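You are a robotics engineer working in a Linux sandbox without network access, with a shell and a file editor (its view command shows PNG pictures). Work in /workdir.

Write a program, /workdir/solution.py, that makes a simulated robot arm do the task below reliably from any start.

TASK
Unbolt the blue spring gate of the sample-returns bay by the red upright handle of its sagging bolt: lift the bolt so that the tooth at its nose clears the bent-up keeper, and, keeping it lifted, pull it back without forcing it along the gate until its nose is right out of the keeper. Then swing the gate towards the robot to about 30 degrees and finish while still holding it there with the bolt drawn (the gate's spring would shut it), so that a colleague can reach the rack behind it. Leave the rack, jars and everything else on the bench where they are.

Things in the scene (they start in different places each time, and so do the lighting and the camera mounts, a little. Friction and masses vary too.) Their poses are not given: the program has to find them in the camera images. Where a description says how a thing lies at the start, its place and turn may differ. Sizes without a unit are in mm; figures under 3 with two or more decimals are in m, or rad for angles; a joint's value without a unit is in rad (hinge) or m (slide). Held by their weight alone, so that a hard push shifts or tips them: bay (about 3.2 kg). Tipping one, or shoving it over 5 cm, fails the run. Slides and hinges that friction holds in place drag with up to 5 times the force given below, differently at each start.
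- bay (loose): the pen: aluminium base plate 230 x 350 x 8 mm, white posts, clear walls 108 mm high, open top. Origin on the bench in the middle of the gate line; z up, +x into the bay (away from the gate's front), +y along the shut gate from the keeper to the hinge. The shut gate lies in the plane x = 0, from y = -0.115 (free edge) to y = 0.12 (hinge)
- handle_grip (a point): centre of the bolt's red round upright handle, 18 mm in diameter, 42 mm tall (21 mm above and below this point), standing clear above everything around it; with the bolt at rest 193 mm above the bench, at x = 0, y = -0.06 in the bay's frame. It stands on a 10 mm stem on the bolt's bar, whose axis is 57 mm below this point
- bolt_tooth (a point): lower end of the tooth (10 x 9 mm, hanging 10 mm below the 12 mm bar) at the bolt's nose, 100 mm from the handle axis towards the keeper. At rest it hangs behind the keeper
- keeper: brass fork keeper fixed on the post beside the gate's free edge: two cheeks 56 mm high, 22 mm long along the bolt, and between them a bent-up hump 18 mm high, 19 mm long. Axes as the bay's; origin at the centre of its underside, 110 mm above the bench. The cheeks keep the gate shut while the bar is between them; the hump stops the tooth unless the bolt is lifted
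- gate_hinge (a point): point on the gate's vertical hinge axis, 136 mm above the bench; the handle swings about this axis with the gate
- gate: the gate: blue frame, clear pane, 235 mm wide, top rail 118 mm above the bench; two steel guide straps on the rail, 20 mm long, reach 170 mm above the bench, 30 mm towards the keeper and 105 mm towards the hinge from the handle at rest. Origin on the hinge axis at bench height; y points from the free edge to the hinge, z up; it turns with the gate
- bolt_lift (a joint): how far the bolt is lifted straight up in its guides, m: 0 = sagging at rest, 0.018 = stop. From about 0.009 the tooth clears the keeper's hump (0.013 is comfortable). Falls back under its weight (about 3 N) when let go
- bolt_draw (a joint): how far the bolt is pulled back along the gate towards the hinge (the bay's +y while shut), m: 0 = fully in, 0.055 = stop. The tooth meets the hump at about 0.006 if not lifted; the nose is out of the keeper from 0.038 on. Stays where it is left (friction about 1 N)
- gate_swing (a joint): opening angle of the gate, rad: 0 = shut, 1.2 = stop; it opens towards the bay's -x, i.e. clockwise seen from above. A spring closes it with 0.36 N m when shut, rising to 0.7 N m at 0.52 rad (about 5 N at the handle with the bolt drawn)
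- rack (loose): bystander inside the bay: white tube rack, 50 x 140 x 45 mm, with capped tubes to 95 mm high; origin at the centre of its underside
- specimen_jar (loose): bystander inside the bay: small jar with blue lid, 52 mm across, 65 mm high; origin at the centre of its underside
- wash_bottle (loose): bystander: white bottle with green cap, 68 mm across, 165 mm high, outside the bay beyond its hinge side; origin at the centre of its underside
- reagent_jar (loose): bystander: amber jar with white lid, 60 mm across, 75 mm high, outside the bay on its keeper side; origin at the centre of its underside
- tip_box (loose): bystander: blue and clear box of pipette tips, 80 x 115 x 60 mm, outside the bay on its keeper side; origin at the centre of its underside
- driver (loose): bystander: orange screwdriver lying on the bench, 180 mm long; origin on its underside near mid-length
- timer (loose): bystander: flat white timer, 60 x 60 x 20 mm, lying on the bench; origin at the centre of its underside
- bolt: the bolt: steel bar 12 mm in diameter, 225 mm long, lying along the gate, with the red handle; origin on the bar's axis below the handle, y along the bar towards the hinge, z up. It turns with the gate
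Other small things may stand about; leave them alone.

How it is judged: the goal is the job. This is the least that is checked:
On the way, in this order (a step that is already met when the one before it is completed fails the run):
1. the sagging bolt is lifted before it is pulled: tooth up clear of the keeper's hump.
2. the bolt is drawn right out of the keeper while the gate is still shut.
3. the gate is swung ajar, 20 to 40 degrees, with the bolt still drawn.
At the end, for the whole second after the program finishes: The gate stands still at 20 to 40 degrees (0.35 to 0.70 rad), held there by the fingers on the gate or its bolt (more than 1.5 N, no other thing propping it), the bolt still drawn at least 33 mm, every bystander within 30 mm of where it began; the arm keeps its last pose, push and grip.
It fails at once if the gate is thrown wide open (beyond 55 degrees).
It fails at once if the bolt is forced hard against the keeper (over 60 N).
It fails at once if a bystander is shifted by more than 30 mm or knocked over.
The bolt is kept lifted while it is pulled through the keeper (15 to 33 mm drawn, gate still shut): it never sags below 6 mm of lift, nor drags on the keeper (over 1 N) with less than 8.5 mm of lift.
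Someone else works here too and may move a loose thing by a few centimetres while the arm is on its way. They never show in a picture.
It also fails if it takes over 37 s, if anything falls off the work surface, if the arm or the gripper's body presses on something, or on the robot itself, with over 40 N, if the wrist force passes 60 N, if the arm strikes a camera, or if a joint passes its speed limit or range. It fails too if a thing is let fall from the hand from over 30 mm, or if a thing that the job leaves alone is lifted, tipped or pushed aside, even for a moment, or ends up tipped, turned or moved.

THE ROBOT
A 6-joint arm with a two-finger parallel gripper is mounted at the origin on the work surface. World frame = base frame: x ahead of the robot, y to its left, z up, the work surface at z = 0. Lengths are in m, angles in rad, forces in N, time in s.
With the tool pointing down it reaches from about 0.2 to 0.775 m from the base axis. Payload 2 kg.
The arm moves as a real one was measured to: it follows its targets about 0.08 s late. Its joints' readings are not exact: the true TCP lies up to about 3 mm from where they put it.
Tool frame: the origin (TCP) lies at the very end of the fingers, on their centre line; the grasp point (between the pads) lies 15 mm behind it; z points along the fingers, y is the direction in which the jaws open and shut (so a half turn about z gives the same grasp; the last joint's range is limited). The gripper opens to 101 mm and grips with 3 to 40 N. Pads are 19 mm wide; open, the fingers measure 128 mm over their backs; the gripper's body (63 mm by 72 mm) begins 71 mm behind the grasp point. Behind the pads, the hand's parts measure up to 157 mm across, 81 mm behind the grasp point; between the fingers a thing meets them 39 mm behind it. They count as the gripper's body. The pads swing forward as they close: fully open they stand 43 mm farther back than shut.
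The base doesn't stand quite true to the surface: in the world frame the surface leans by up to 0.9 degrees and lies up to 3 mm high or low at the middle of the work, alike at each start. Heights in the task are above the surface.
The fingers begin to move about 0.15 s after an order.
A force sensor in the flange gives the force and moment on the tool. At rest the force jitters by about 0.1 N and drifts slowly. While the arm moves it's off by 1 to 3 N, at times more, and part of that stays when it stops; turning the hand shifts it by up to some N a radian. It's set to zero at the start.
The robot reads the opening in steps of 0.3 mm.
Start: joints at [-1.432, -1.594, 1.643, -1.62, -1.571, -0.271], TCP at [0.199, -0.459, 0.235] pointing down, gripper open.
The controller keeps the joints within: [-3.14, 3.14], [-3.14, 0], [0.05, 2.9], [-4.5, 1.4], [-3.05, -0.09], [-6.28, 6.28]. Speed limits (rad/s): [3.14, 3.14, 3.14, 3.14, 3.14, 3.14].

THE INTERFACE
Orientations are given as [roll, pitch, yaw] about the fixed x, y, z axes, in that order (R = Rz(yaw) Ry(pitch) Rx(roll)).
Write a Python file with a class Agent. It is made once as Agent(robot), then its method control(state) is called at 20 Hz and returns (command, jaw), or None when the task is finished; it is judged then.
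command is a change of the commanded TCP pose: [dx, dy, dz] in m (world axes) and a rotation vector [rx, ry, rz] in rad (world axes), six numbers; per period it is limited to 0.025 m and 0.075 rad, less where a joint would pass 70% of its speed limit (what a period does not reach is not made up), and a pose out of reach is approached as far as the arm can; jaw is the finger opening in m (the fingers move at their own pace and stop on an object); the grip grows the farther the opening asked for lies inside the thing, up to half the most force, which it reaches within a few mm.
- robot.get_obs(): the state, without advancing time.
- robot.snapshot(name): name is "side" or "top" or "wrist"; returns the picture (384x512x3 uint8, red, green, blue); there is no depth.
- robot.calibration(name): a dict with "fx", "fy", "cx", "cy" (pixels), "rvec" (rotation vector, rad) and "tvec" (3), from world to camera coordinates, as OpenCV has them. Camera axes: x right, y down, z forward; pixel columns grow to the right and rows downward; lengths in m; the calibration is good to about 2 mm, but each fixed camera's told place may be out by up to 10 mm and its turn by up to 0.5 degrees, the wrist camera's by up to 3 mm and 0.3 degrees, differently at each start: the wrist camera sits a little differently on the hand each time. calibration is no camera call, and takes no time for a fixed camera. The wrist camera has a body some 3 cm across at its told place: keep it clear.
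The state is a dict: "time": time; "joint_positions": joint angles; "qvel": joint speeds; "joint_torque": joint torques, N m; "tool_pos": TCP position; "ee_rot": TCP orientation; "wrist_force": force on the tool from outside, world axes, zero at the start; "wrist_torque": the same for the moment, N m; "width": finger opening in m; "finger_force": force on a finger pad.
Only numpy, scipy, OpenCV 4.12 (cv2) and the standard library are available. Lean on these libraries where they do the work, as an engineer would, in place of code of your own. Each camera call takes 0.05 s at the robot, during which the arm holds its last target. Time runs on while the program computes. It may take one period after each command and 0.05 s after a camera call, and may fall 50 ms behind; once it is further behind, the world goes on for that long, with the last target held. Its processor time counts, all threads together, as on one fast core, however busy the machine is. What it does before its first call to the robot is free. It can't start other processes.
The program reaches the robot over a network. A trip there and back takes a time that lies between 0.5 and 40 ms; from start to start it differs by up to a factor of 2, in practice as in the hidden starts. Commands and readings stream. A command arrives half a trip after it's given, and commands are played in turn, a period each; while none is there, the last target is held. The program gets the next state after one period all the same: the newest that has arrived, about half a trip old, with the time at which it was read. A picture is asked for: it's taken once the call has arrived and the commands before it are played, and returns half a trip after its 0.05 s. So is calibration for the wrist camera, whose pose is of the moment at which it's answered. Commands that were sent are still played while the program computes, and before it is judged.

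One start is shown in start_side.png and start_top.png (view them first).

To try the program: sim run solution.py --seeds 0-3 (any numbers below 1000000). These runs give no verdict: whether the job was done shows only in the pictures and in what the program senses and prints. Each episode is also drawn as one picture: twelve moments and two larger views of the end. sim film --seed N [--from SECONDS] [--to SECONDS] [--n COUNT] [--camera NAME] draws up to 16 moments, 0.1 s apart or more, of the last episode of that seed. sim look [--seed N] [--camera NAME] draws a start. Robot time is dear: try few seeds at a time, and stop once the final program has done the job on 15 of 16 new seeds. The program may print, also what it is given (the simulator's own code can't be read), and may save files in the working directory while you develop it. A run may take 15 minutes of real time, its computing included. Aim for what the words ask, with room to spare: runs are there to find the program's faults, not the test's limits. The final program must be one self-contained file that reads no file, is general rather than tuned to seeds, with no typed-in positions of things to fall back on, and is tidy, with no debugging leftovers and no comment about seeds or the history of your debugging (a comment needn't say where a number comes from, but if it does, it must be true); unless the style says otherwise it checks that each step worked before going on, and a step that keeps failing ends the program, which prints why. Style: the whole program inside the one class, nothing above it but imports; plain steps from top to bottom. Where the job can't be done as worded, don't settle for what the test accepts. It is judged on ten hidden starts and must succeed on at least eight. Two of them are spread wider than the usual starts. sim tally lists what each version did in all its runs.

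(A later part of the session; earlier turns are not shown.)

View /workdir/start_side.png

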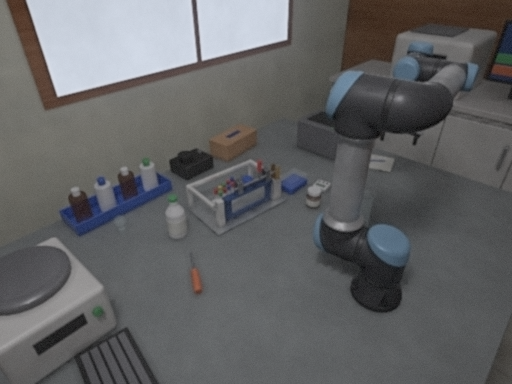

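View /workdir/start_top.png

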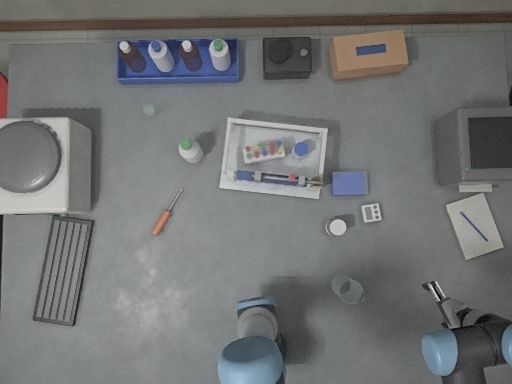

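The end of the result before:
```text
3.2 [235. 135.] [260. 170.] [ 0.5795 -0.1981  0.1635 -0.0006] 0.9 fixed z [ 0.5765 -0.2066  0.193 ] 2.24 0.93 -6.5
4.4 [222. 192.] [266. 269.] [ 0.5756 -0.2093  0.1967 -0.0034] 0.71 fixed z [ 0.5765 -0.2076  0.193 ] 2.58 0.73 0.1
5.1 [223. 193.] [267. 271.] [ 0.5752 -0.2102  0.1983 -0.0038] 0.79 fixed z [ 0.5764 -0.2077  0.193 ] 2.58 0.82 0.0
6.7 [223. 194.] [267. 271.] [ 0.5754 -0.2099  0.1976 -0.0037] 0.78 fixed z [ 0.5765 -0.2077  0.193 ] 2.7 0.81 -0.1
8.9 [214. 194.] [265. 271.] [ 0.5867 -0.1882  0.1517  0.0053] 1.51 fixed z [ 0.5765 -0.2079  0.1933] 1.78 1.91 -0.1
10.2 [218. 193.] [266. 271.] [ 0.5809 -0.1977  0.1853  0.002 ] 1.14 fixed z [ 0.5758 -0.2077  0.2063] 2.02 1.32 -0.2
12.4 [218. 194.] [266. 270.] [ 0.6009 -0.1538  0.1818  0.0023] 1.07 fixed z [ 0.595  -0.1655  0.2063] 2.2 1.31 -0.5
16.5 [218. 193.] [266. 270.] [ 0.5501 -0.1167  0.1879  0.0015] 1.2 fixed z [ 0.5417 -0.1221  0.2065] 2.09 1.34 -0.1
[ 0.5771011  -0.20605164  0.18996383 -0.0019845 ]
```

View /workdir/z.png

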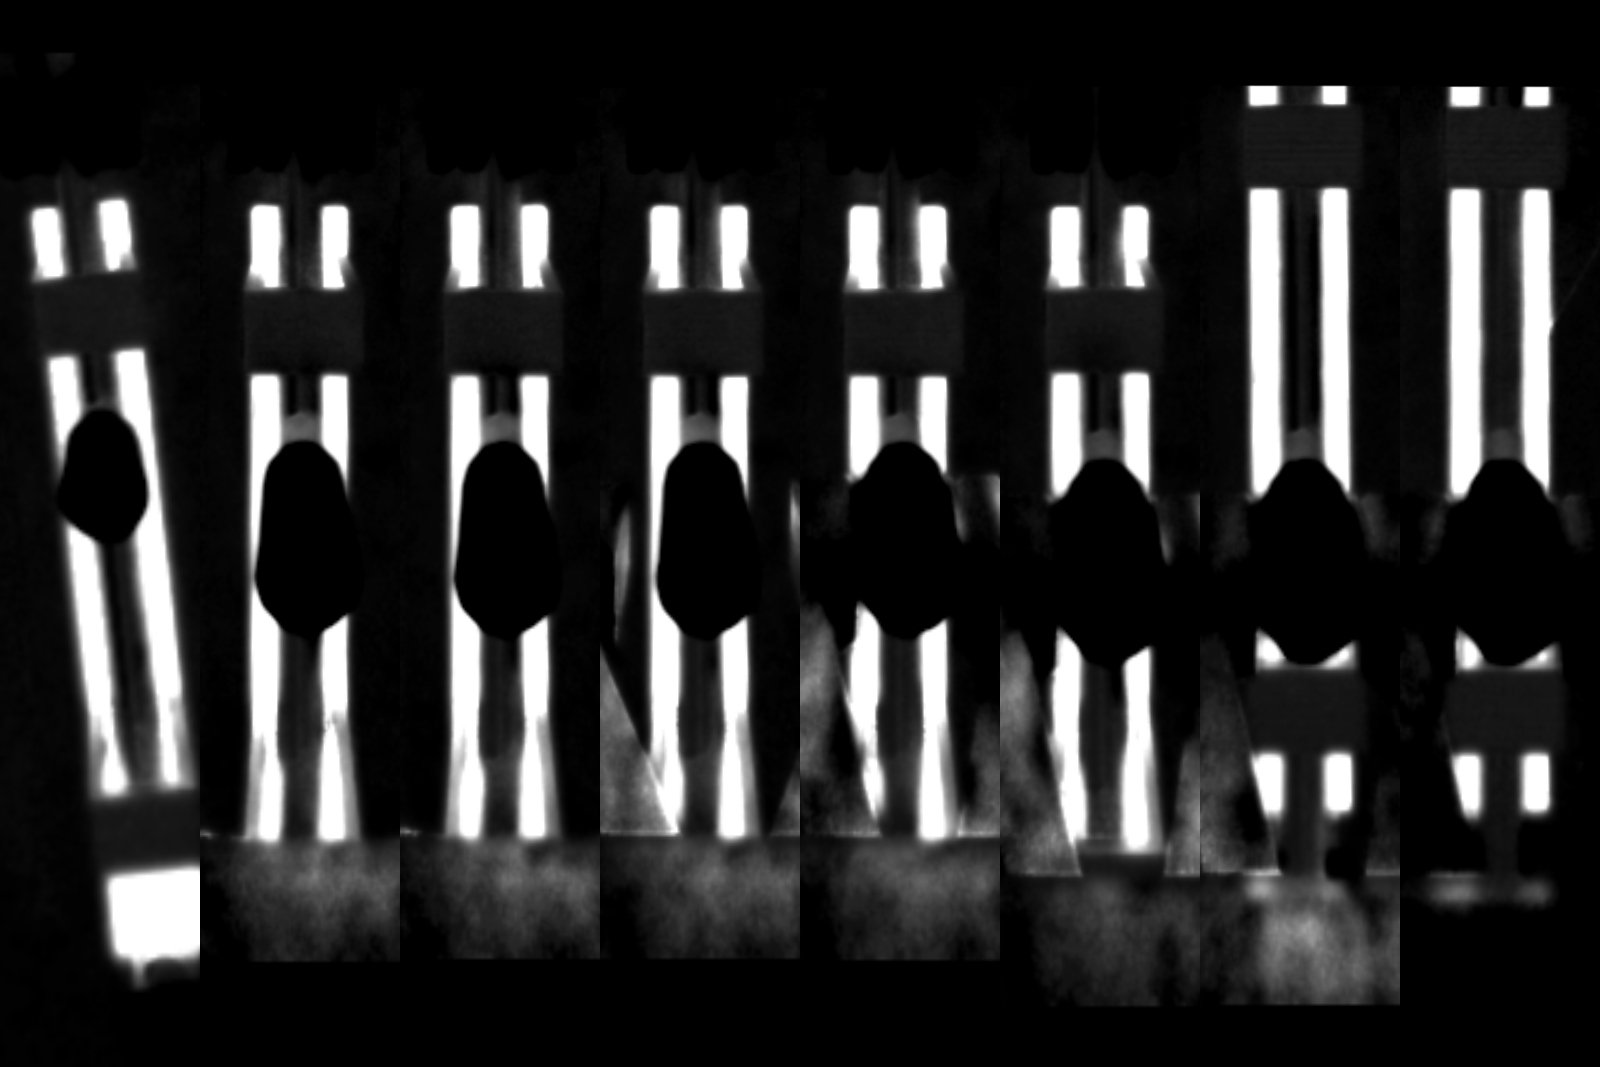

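```bash
cd /workdir; cat > solution.py <<'E'
import cv2
import numpy as np
from scipy.optimize import least_squares
from scipy.spatial.transform import Rotation


class Agent:
    """Lifts and draws the bay's bolt by its red handle, then holds the gate ajar.

    The gate's pose is the centre of the resting handle and a yaw, the heading of the bay's +x.
    The hand points down, its jaws close across the gate and its camera is on the keeper's side.
    Steps that move are generators: each yields one (command, jaw) per period.
    """

    # The bay (m)
    HANDLE_Z, HANDLE_RADIUS, HANDLE_HALF_HEIGHT = 0.193, 0.009, 0.021
    HANDLE_TO_HINGE, HANDLE_TO_STRAP = 0.180, 0.020
    RAIL_Z, STRAP_Z = 0.118, 0.170
    NOSE_OUT = 0.038
    # The plan (m, rad)
    HOVER_Z, TCP_BELOW_HANDLE = 0.30, 0.013
    LIFT, DRAW, SWING = 0.0135, 0.047, np.radians(30)
    JAW_OPEN, JAW_NEAR, JAW_TOUCH, JAW_GRIP = 0.100, 0.034, 0.015, 0.0
    PERIOD, TRIES = 0.05, 3
    UP = np.array([0.0, 0.0, 1.0])

    class Failure(Exception):
        """A step kept failing; the message says why."""

    def __init__(self, robot):
        self.robot = robot
        self.state = None
        self.position = self.rotation = None    # the commanded TCP pose
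        self.jaw = self.JAW_OPEN
        self.force_zero = np.zeros(3)
        self.handle = self.yaw = None           # the gate's pose
        self.seat = None                        # the TCP with the handle gripped and at rest
        self.steps = self.job()

    def control(self, state):
        self.state = state
        try:
            return next(self.steps, None)
        except self.Failure as why:
            print(f"Stopped: {why}.")
            return None

    # ------------------------------------------------------------------ the job

    def job(self):
        self.find_gate()
        yield from self.go_above_handle()
        for _ in range(self.TRIES):
            yield from self.line_up()
            problem = (yield from self.grip_handle()) or (yield from self.lift_bolt())
            if not problem:
                break
            print(f"Letting go: {problem}.")
            yield from self.let_go()
        else:
            raise self.Failure(problem)
        yield from self.draw_bolt()
        yield from self.swing_gate()
        self.check_gate_held()

    def find_gate(self):
        for _ in range(self.TRIES):
            found = self.search_gate(self.picture("top"))
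            if found:
                self.handle, self.yaw = found
                return
        raise self.Failure("the top camera shows no red handle on a blue gate")

    def go_above_handle(self):
        self.take_pose_from_arm()
        yield from self.move(np.r_[self.position[:2], self.HOVER_Z], self.rotation)
        yield from self.move(np.r_[self.handle[:2], self.HOVER_Z], self.grasp_pose()[1])

    def line_up(self):
        """Looks and moves until the hand is at the grasp pose. Wide open, the fingers clear the handle."""
        for _ in range(2 * self.TRIES):
            yield from self.wait(0.3)
            self.take_pose_from_arm()
            found = self.measure_gate(self.picture("wrist"))
            if not found:
                yield from self.move(np.r_[self.position[:2], self.HOVER_Z + 0.05], self.rotation)
                continue
            self.handle, self.yaw = found
            position, rotation = self.grasp_pose()
            there = (np.linalg.norm(position - self.position) < 0.003
                     and (rotation * self.rotation.inv()).magnitude() < np.radians(1))
            yield from self.move(position, rotation, speed=0.15)
            if there:
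                return
        raise self.Failure("could not line the hand up with the handle")

    def grip_handle(self):
        """Closes on the handle, giving way to it, and leaves the gate just off its stop. Returns any problem."""
        across = self.gate_axes(self.yaw)[0]
        self.seat = self.position
        self.jaw = self.JAW_NEAR
        yield from self.wait(1.0)
        seen = self.fit_handle(self.picture("wrist"), self.handle)
        if seen is None or np.linalg.norm(seen - self.handle) > 0.003:
            return "the handle is no longer between the fingers"

        # The gate's spring alone pulls the hand inwards with 2 to 3 N; the gate's stop pushes it outwards.
        self.force_zero = self.state["wrist_force"]
        for jaw in [*np.linspace(self.JAW_NEAR, self.JAW_TOUCH, 34), *[self.JAW_GRIP] * 10]:
            self.jaw = jaw
            inwards = self.force() @ across
            give = 0.0003 if inwards > 4.0 else -0.0003 if inwards < -1.0 else 0.0
            yield self.command(self.position + give * across, self.rotation)
        self.seat = self.position
        if not self.holding_handle():
            return f"the fingers closed to {self.state['width'] * 1000:.0f} mm, not on the handle"

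        for _ in range(45):
            if self.force() @ across < -0.5:
                break
            yield self.command(self.position + 0.00015 * across, self.rotation)
        self.seat = self.position - 0.001 * across
        yield from self.move(self.seat, self.rotation)
        yield from self.wait(0.2)
        return None

    def lift_bolt(self):
        """Raises the bolt and checks that the handle rose with the hand. Returns any problem."""
        before = self.handle_in_hand()
        if not (yield from self.slide(self.LIFT * self.UP, seconds=1.2, limit=11.0)):
            return "the bolt does not lift"
        after = self.handle_in_hand()
        if before is None or after is None or np.linalg.norm(after - before) > 0.0015:
            return "the handle slipped while it was lifted"
        return None

    def let_go(self):
        yield from self.move(self.seat, self.rotation, speed=0.02)
        self.jaw = self.JAW_OPEN
        yield from self.wait(1.0)

    def draw_bolt(self):
        along = self.gate_axes(self.yaw)[1]
        drawn = 0.0
        for _ in range(self.TRIES):
            if not (yield from self.slide((self.DRAW - drawn) * along, seconds=2.5, limit=13.0)):
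                problem = "the bolt jams when it is pulled"
                yield from self.slide(0.0012 * self.UP, seconds=0.3, limit=11.0)
                continue
            drawn = self.measure_draw(self.picture("wrist"), self.yaw)
            if drawn is None or not self.holding_handle():
                raise self.Failure("lost the handle while drawing the bolt")
            if drawn > self.NOSE_OUT + 0.004:
                return
            problem = f"the bolt is drawn only {drawn * 1000:.0f} mm"
        raise self.Failure(problem)

    def swing_gate(self):
        along = self.gate_axes(self.yaw)[1]
        hinge = self.seat + self.HANDLE_TO_HINGE * along
        for _ in range(self.TRIES):
            lever, shut = self.position - hinge, self.rotation

            def pose_at(share):
                turn = Rotation.from_euler("z", -self.SWING * share)
                return hinge + turn.apply(lever), turn * shut

            if (yield from self.follow(pose_at, seconds=3.5, limit=15.0)):
                return
            yield from self.slide(0.002 * along, seconds=0.4, limit=13.0)
        raise self.Failure("the gate is blocked")

    def check_gate_held(self):
        view = self.picture("wrist")
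        yaw = self.yaw - self.SWING
        drawn = self.measure_draw(view, yaw)
        if drawn is None or not self.holding_handle():
            raise self.Failure("lost the handle while swinging the gate")
        resting = np.r_[self.position[:2], self.handle[2]] - drawn * self.gate_axes(yaw)[1]
        angle = self.yaw - self.fit_yaw(view, resting, yaw)
        result = f"the gate is held at {np.degrees(angle):.0f} degrees, the bolt drawn {drawn * 1000:.0f} mm"
        if abs(angle - self.SWING) > np.radians(5) or drawn < self.NOSE_OUT:
            raise self.Failure(f"not as planned: {result}")
        print(f"Done: {result}.")

    # ------------------------------------------------------------------ moving and feeling

    def gate_axes(self, yaw):
        """Unit vectors across the gate (into the bay) and along it (towards the hinge)."""
        return Rotation.from_euler("z", yaw).as_matrix().T[:2]

    def grasp_pose(self):
        return (self.handle - self.TCP_BELOW_HANDLE * self.UP,
                Rotation.from_euler("xyz", [np.pi, 0, self.yaw - np.pi / 2]))

    def take_pose_from_arm(self):
        """At rest and touching nothing, the arm stands at its commanded pose."""
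        self.position = np.array(self.state["tool_pos"])
        self.rotation = Rotation.from_euler("xyz", self.state["ee_rot"])

    def command(self, position, rotation):
        change = np.r_[position - self.position, (rotation * self.rotation.inv()).as_rotvec()]
        self.position, self.rotation = position, rotation
        return change, self.jaw

    def ramp(self, seconds):
        """Shares of a move, one per period, that start and stop gently."""
        periods = int(np.ceil(seconds / self.PERIOD))
        return (1 - np.cos(np.pi * np.arange(1, periods + 1) / periods)) / 2

    def wait(self, seconds):
        for _ in range(round(seconds / self.PERIOD)):
            yield np.zeros(6), self.jaw

    def move(self, position, rotation, speed=0.22):
        start, start_rotation = self.position, self.rotation
        turn = (rotation * start_rotation.inv()).as_rotvec()
        seconds = 0.2 + max(np.linalg.norm(position - start) / speed, np.linalg.norm(turn) / 0.7)
        for share in self.ramp(seconds):
            yield self.command(start + share * (position - start),
                               Rotation.from_rotvec(share * turn) * start_rotation)

    def follow(self, pose_at, seconds, limit):
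        """Follows a path to its end (True), or goes back if resisted with over limit N (False)."""
        for share in self.ramp(seconds):
            position, rotation = pose_at(share)
            step = position - self.position
            if -self.force() @ step > limit * np.linalg.norm(step):
                for back in self.ramp(0.3 + seconds * share):
                    yield self.command(*pose_at(share * (1 - back)))
                yield from self.wait(0.3)
                return False
            yield self.command(position, rotation)
        yield from self.wait(0.3)
        return True

    def slide(self, shift, seconds, limit):
        start, rotation = self.position, self.rotation
        return (yield from self.follow(lambda share: (start + share * shift, rotation), seconds, limit))

    def force(self):
        return self.state["wrist_force"] - self.force_zero

    def holding_handle(self):
        return abs(self.state["width"] - 2 * self.HANDLE_RADIUS) < 0.004 and self.state["finger_force"] > 6.0

    # ------------------------------------------------------------------ seeing

    def picture(self, name):
        """Redness and blueness of a fresh picture, and the camera's projection matrix."""
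        image = self.robot.snapshot(name).astype(np.float32)
        told = self.robot.calibration(name)
        lens = np.array([[told["fx"], 0, told["cx"]], [0, told["fy"], told["cy"]], [0, 0, 1]])
        pose = np.c_[Rotation.from_rotvec(told["rvec"]).as_matrix(), told["tvec"]]
        r, g, b = cv2.split(cv2.GaussianBlur(image, (0, 0), 0.7))
        brightness = r + g + b + 30
        blue = (b - r) / brightness
        return {"camera": lens @ pose,
                "red": (r - g - np.abs(g - b)) / brightness,
                "blue": np.clip((blue - np.median(blue[::4, ::4])) / 0.1, 0, 1)}

    def project(self, view, points):
        pixels = points @ view["camera"][:, :3].T + view["camera"][:, 3]
        return pixels[..., :2] / pixels[..., 2:]

    def point_at_height(self, view, pixel, z):
        camera = view["camera"]
        x, y, w = np.linalg.solve(np.c_[camera[:, :2], camera[:, 2] * z + camera[:, 3]], np.r_[pixel, 1])
        return np.array([x / w, y / w, z])

    def blue_map(self, view, handle, yaw, z, xs, ys):
        """Blueness on a level grid at height z, about the handle: columns across the gate, rows along it."""
        x, y = np.meshgrid(xs, ys)
        points = np.stack([handle[0] + x * np.cos(yaw) - y * np.sin(yaw),
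                           handle[1] + x * np.sin(yaw) + y * np.cos(yaw),
                           np.full_like(x, z)], axis=-1)
        return cv2.remap(view["blue"], self.project(view, points).astype(np.float32), None, cv2.INTER_LINEAR)

    def red_outlines(self, view, level, least_pixels):
        outlines, _ = cv2.findContours((view["red"] > level).astype(np.uint8),
                                       cv2.RETR_EXTERNAL, cv2.CHAIN_APPROX_NONE)
        return [outline[:, 0].astype(float) for outline in outlines if len(outline) >= least_pixels]

    def search_gate(self, view, least_pixels=4):
        """Rough pose of the gate: the red blob from which a narrow blue rail runs. None if there is none."""
        xs, ys = np.arange(-0.045, 0.046, 0.005), np.arange(0.015, 0.17, 0.008)
        on_rail, beside = np.abs(xs) < 0.018, np.abs(xs) > 0.032
        best_score, best = 0.12, None
        for outline in self.red_outlines(view, 0.05, least_pixels):
            handle = self.point_at_height(view, outline.mean(axis=0), self.HANDLE_Z)
            for yaw in np.radians(np.arange(-75, 76, 3)):
                blue = self.blue_map(view, handle, yaw, self.RAIL_Z, xs, ys)
                score = np.minimum(blue[:, on_rail].mean(axis=1), 0.5).mean() - blue[:, beside].mean()
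                if score > best_score:
                    best_score, best = score, (handle, yaw)
        return best

    def fit_handle(self, view, near):
        """Centre of the handle, at the height of near, from the red outline nearest to it. None if it misfits."""
        outlines = self.red_outlines(view, 0.09, 40)
        if not outlines:
            return None
        pixel = self.project(view, near)
        outline = min(outlines, key=lambda points: np.linalg.norm(points.mean(axis=0) - pixel))
        angles = np.linspace(0, 2 * np.pi, 36, endpoint=False)
        circle = np.c_[np.cos(angles), np.sin(angles)]
        rims = np.vstack([np.c_[self.HANDLE_RADIUS * circle, np.full(len(circle), z)]
                          for z in (-self.HANDLE_HALF_HEIGHT, self.HANDLE_HALF_HEIGHT)])
        extents = (outline @ circle.T).max(axis=0)

        def misfit(xy):
            return (self.project(view, np.r_[xy, near[2]] + rims) @ circle.T).max(axis=0) - extents

        fit = least_squares(misfit, near[:2], x_scale=0.001)
        return np.r_[fit.x, near[2]] if np.sqrt(np.mean(fit.fun ** 2)) < 8.0 else None

    def fit_yaw(self, view, handle, yaw):
        """The yaw near a guess at which the rail's edges line up most sharply."""
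        xs, ys = np.arange(-0.03, 0.03, 0.0005), np.arange(-0.05, 0.17, 0.003)
        for span, count in ((14.0, 29), (1.0, 21)):
            yaws = yaw + np.radians(np.linspace(-span, span, count))
            profiles = [self.blue_map(view, handle, a, self.RAIL_Z, xs, ys).mean(axis=0) for a in yaws]
            yaw = yaws[np.argmax(np.sum(np.diff(profiles) ** 2, axis=1))]
        return yaw

    def measure_gate(self, view):
        """Exact pose of the shut gate in a wrist picture, or None."""
        rough = self.search_gate(view, least_pixels=40)
        handle = self.fit_handle(view, rough[0]) if rough else None
        return None if handle is None else (handle, self.fit_yaw(view, handle, rough[1]))

    def handle_in_hand(self):
        """Where the wrist camera sees the gripped handle, from the TCP; None if it does not."""
        tcp = np.array(self.state["tool_pos"])
        seen = self.fit_handle(self.picture("wrist"), tcp + self.TCP_BELOW_HANDLE * self.UP)
        return None if seen is None else seen - tcp

    def measure_draw(self, view, yaw):
        """How far the bolt is drawn: from the length of blue rail between the handle and the keeper-side strap."""
        handle = self.fit_handle(view, self.position + self.TCP_BELOW_HANDLE * self.UP)
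        if handle is None:
            return None
        gaps = np.arange(0.014, 0.11, 0.0005)
        blue = self.blue_map(view, handle, yaw, self.STRAP_Z, np.linspace(-0.013, 0.013, 27), -gaps).mean(axis=1)
        strap = np.lib.stride_tricks.sliding_window_view(blue < 0.25, 20).all(axis=1)
        return gaps[np.argmax(strap)] - self.HANDLE_TO_STRAP
E
cat > tail.py <<'E'

import pickle
_Base = Agent
class _Rob:
    def __init__(s, r, a): s.r, s.a = r, a
    def snapshot(s, n): s.im = s.r.snapshot(n); return s.im
    def calibration(s, n):
        c = s.r.calibration(n); s.a._shots.append((n, s.im, c, s.a.state)); return c
class Agent(_Base):
    def __init__(s, r):
        s._shots, s._log = [], []
        super().__init__(_Rob(r, s))
    def control(s, st):
        out = super().control(st)
        s._log.append(dict(st, cmd=s.position, jaw=s.jaw, zero=s.force_zero))
        if out is None:
            import os
            k = '%.0f' % (1e4*abs(s._shots[0][2]['tvec'][1]))
            pickle.dump((s._shots, s._log), open(f'd/run_{k}.pkl', 'wb')); print('log', k)
        return out
    def find_gate(s):
        super().find_gate(); print('top', s.handle.round(4), round(np.degrees(s.yaw)))
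    def measure_gate(s, *a):
        r = super().measure_gate(*a)
        print(round(s.state['time'],2), 'gate', r and (np.round(r[0], 4), round(float(np.degrees(r[1])), 2))); return r
    def measure_draw(s, *a):
        r = super().measure_draw(*a); print('draw', r); return r
    def handle_in_hand(s):
        r = super().handle_in_hand(); print('in hand', None if r is None else (s.gate_axes(s.yaw)@r*1e3).round(1), 'seat', (s.gate_axes(s.yaw)@(s.seat-s.handle)*1e3).round(1)); return r
    def follow(s, pose_at, seconds, limit):
        n=len(s._log); r = yield from super().follow(pose_at, seconds, limit)
        F=np.array([Rotation.from_euler('z',l['ee_rot'][2]+np.pi/2).inv().apply(l['wrist_force']-l['zero']) for l in s._log[n:]])
        print('follow',r,'min',F.min(0).round(1),'max',F.max(0).round(1),'end',F[-1].round(1)); return r
E
cat > off2.py <<'E'
import cv2,numpy as np,pickle,sys
from solution import Agent
S,L=pickle.load(open(f'd/run_{sys.argv[1]}.pkl','rb'))
class R:
    def snapshot(s,n): return s.im
    def calibration(s,n): return s.c
r=R(); a=Agent(r)
for n,r.im,r.c,st in S[1:]:
    a.state=st; a.take_pose_from_arm(); v=a.picture('wrist')
    print(round(st['time'],1),a.measure_gate(v),a.handle_in_hand(),a.measure_draw(v,st['ee_rot'][2]+np.pi/2))
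E
python3 off2.py 0
```

```text
3.2 (array([ 0.57679792, -0.20578133,  0.193     ]), np.float64(-0.4276056667386107)) None None
4.4 (array([ 0.57638936, -0.20753004,  0.193     ]), np.float64(-0.4258603374866164)) [-5.22875884e-05 -9.27009938e-04  1.30000000e-02] 0.0045000000000000075
5.1 (array([ 0.57633052, -0.20760228,  0.193     ]), np.float64(-0.4258603374866164)) [-1.14536245e-04 -5.94970168e-06  1.30000000e-02] 0.0045000000000000075
6.7 (array([ 0.57641573, -0.20776479,  0.193     ]), np.float64(-0.4276056667386107)) [ 5.39111119e-05 -8.33110400e-05  1.30000000e-02] 0.004000000000000007
8.9 (array([ 0.57616224, -0.20771035,  0.193     ]), np.float64(-0.4276056667386107)) [ 0.00111542 -0.00078995  0.013     ] 0.004000000000000007
10.2 (array([ 0.57909169, -0.20142046,  0.193     ]), np.float64(-0.4293509959906051)) [ 0.00105264 -0.00082019  0.013     ] 0.004000000000000007
12.4 (array([ 0.5982743, -0.1589685,  0.193    ]), np.float64(-0.4328416544945938)) [ 0.0011048  -0.00055511  0.013     ] 0.04800000000000004
16.5 None [ 0.00053869 -0.00127377  0.013     ] 0.04800000000000004
```

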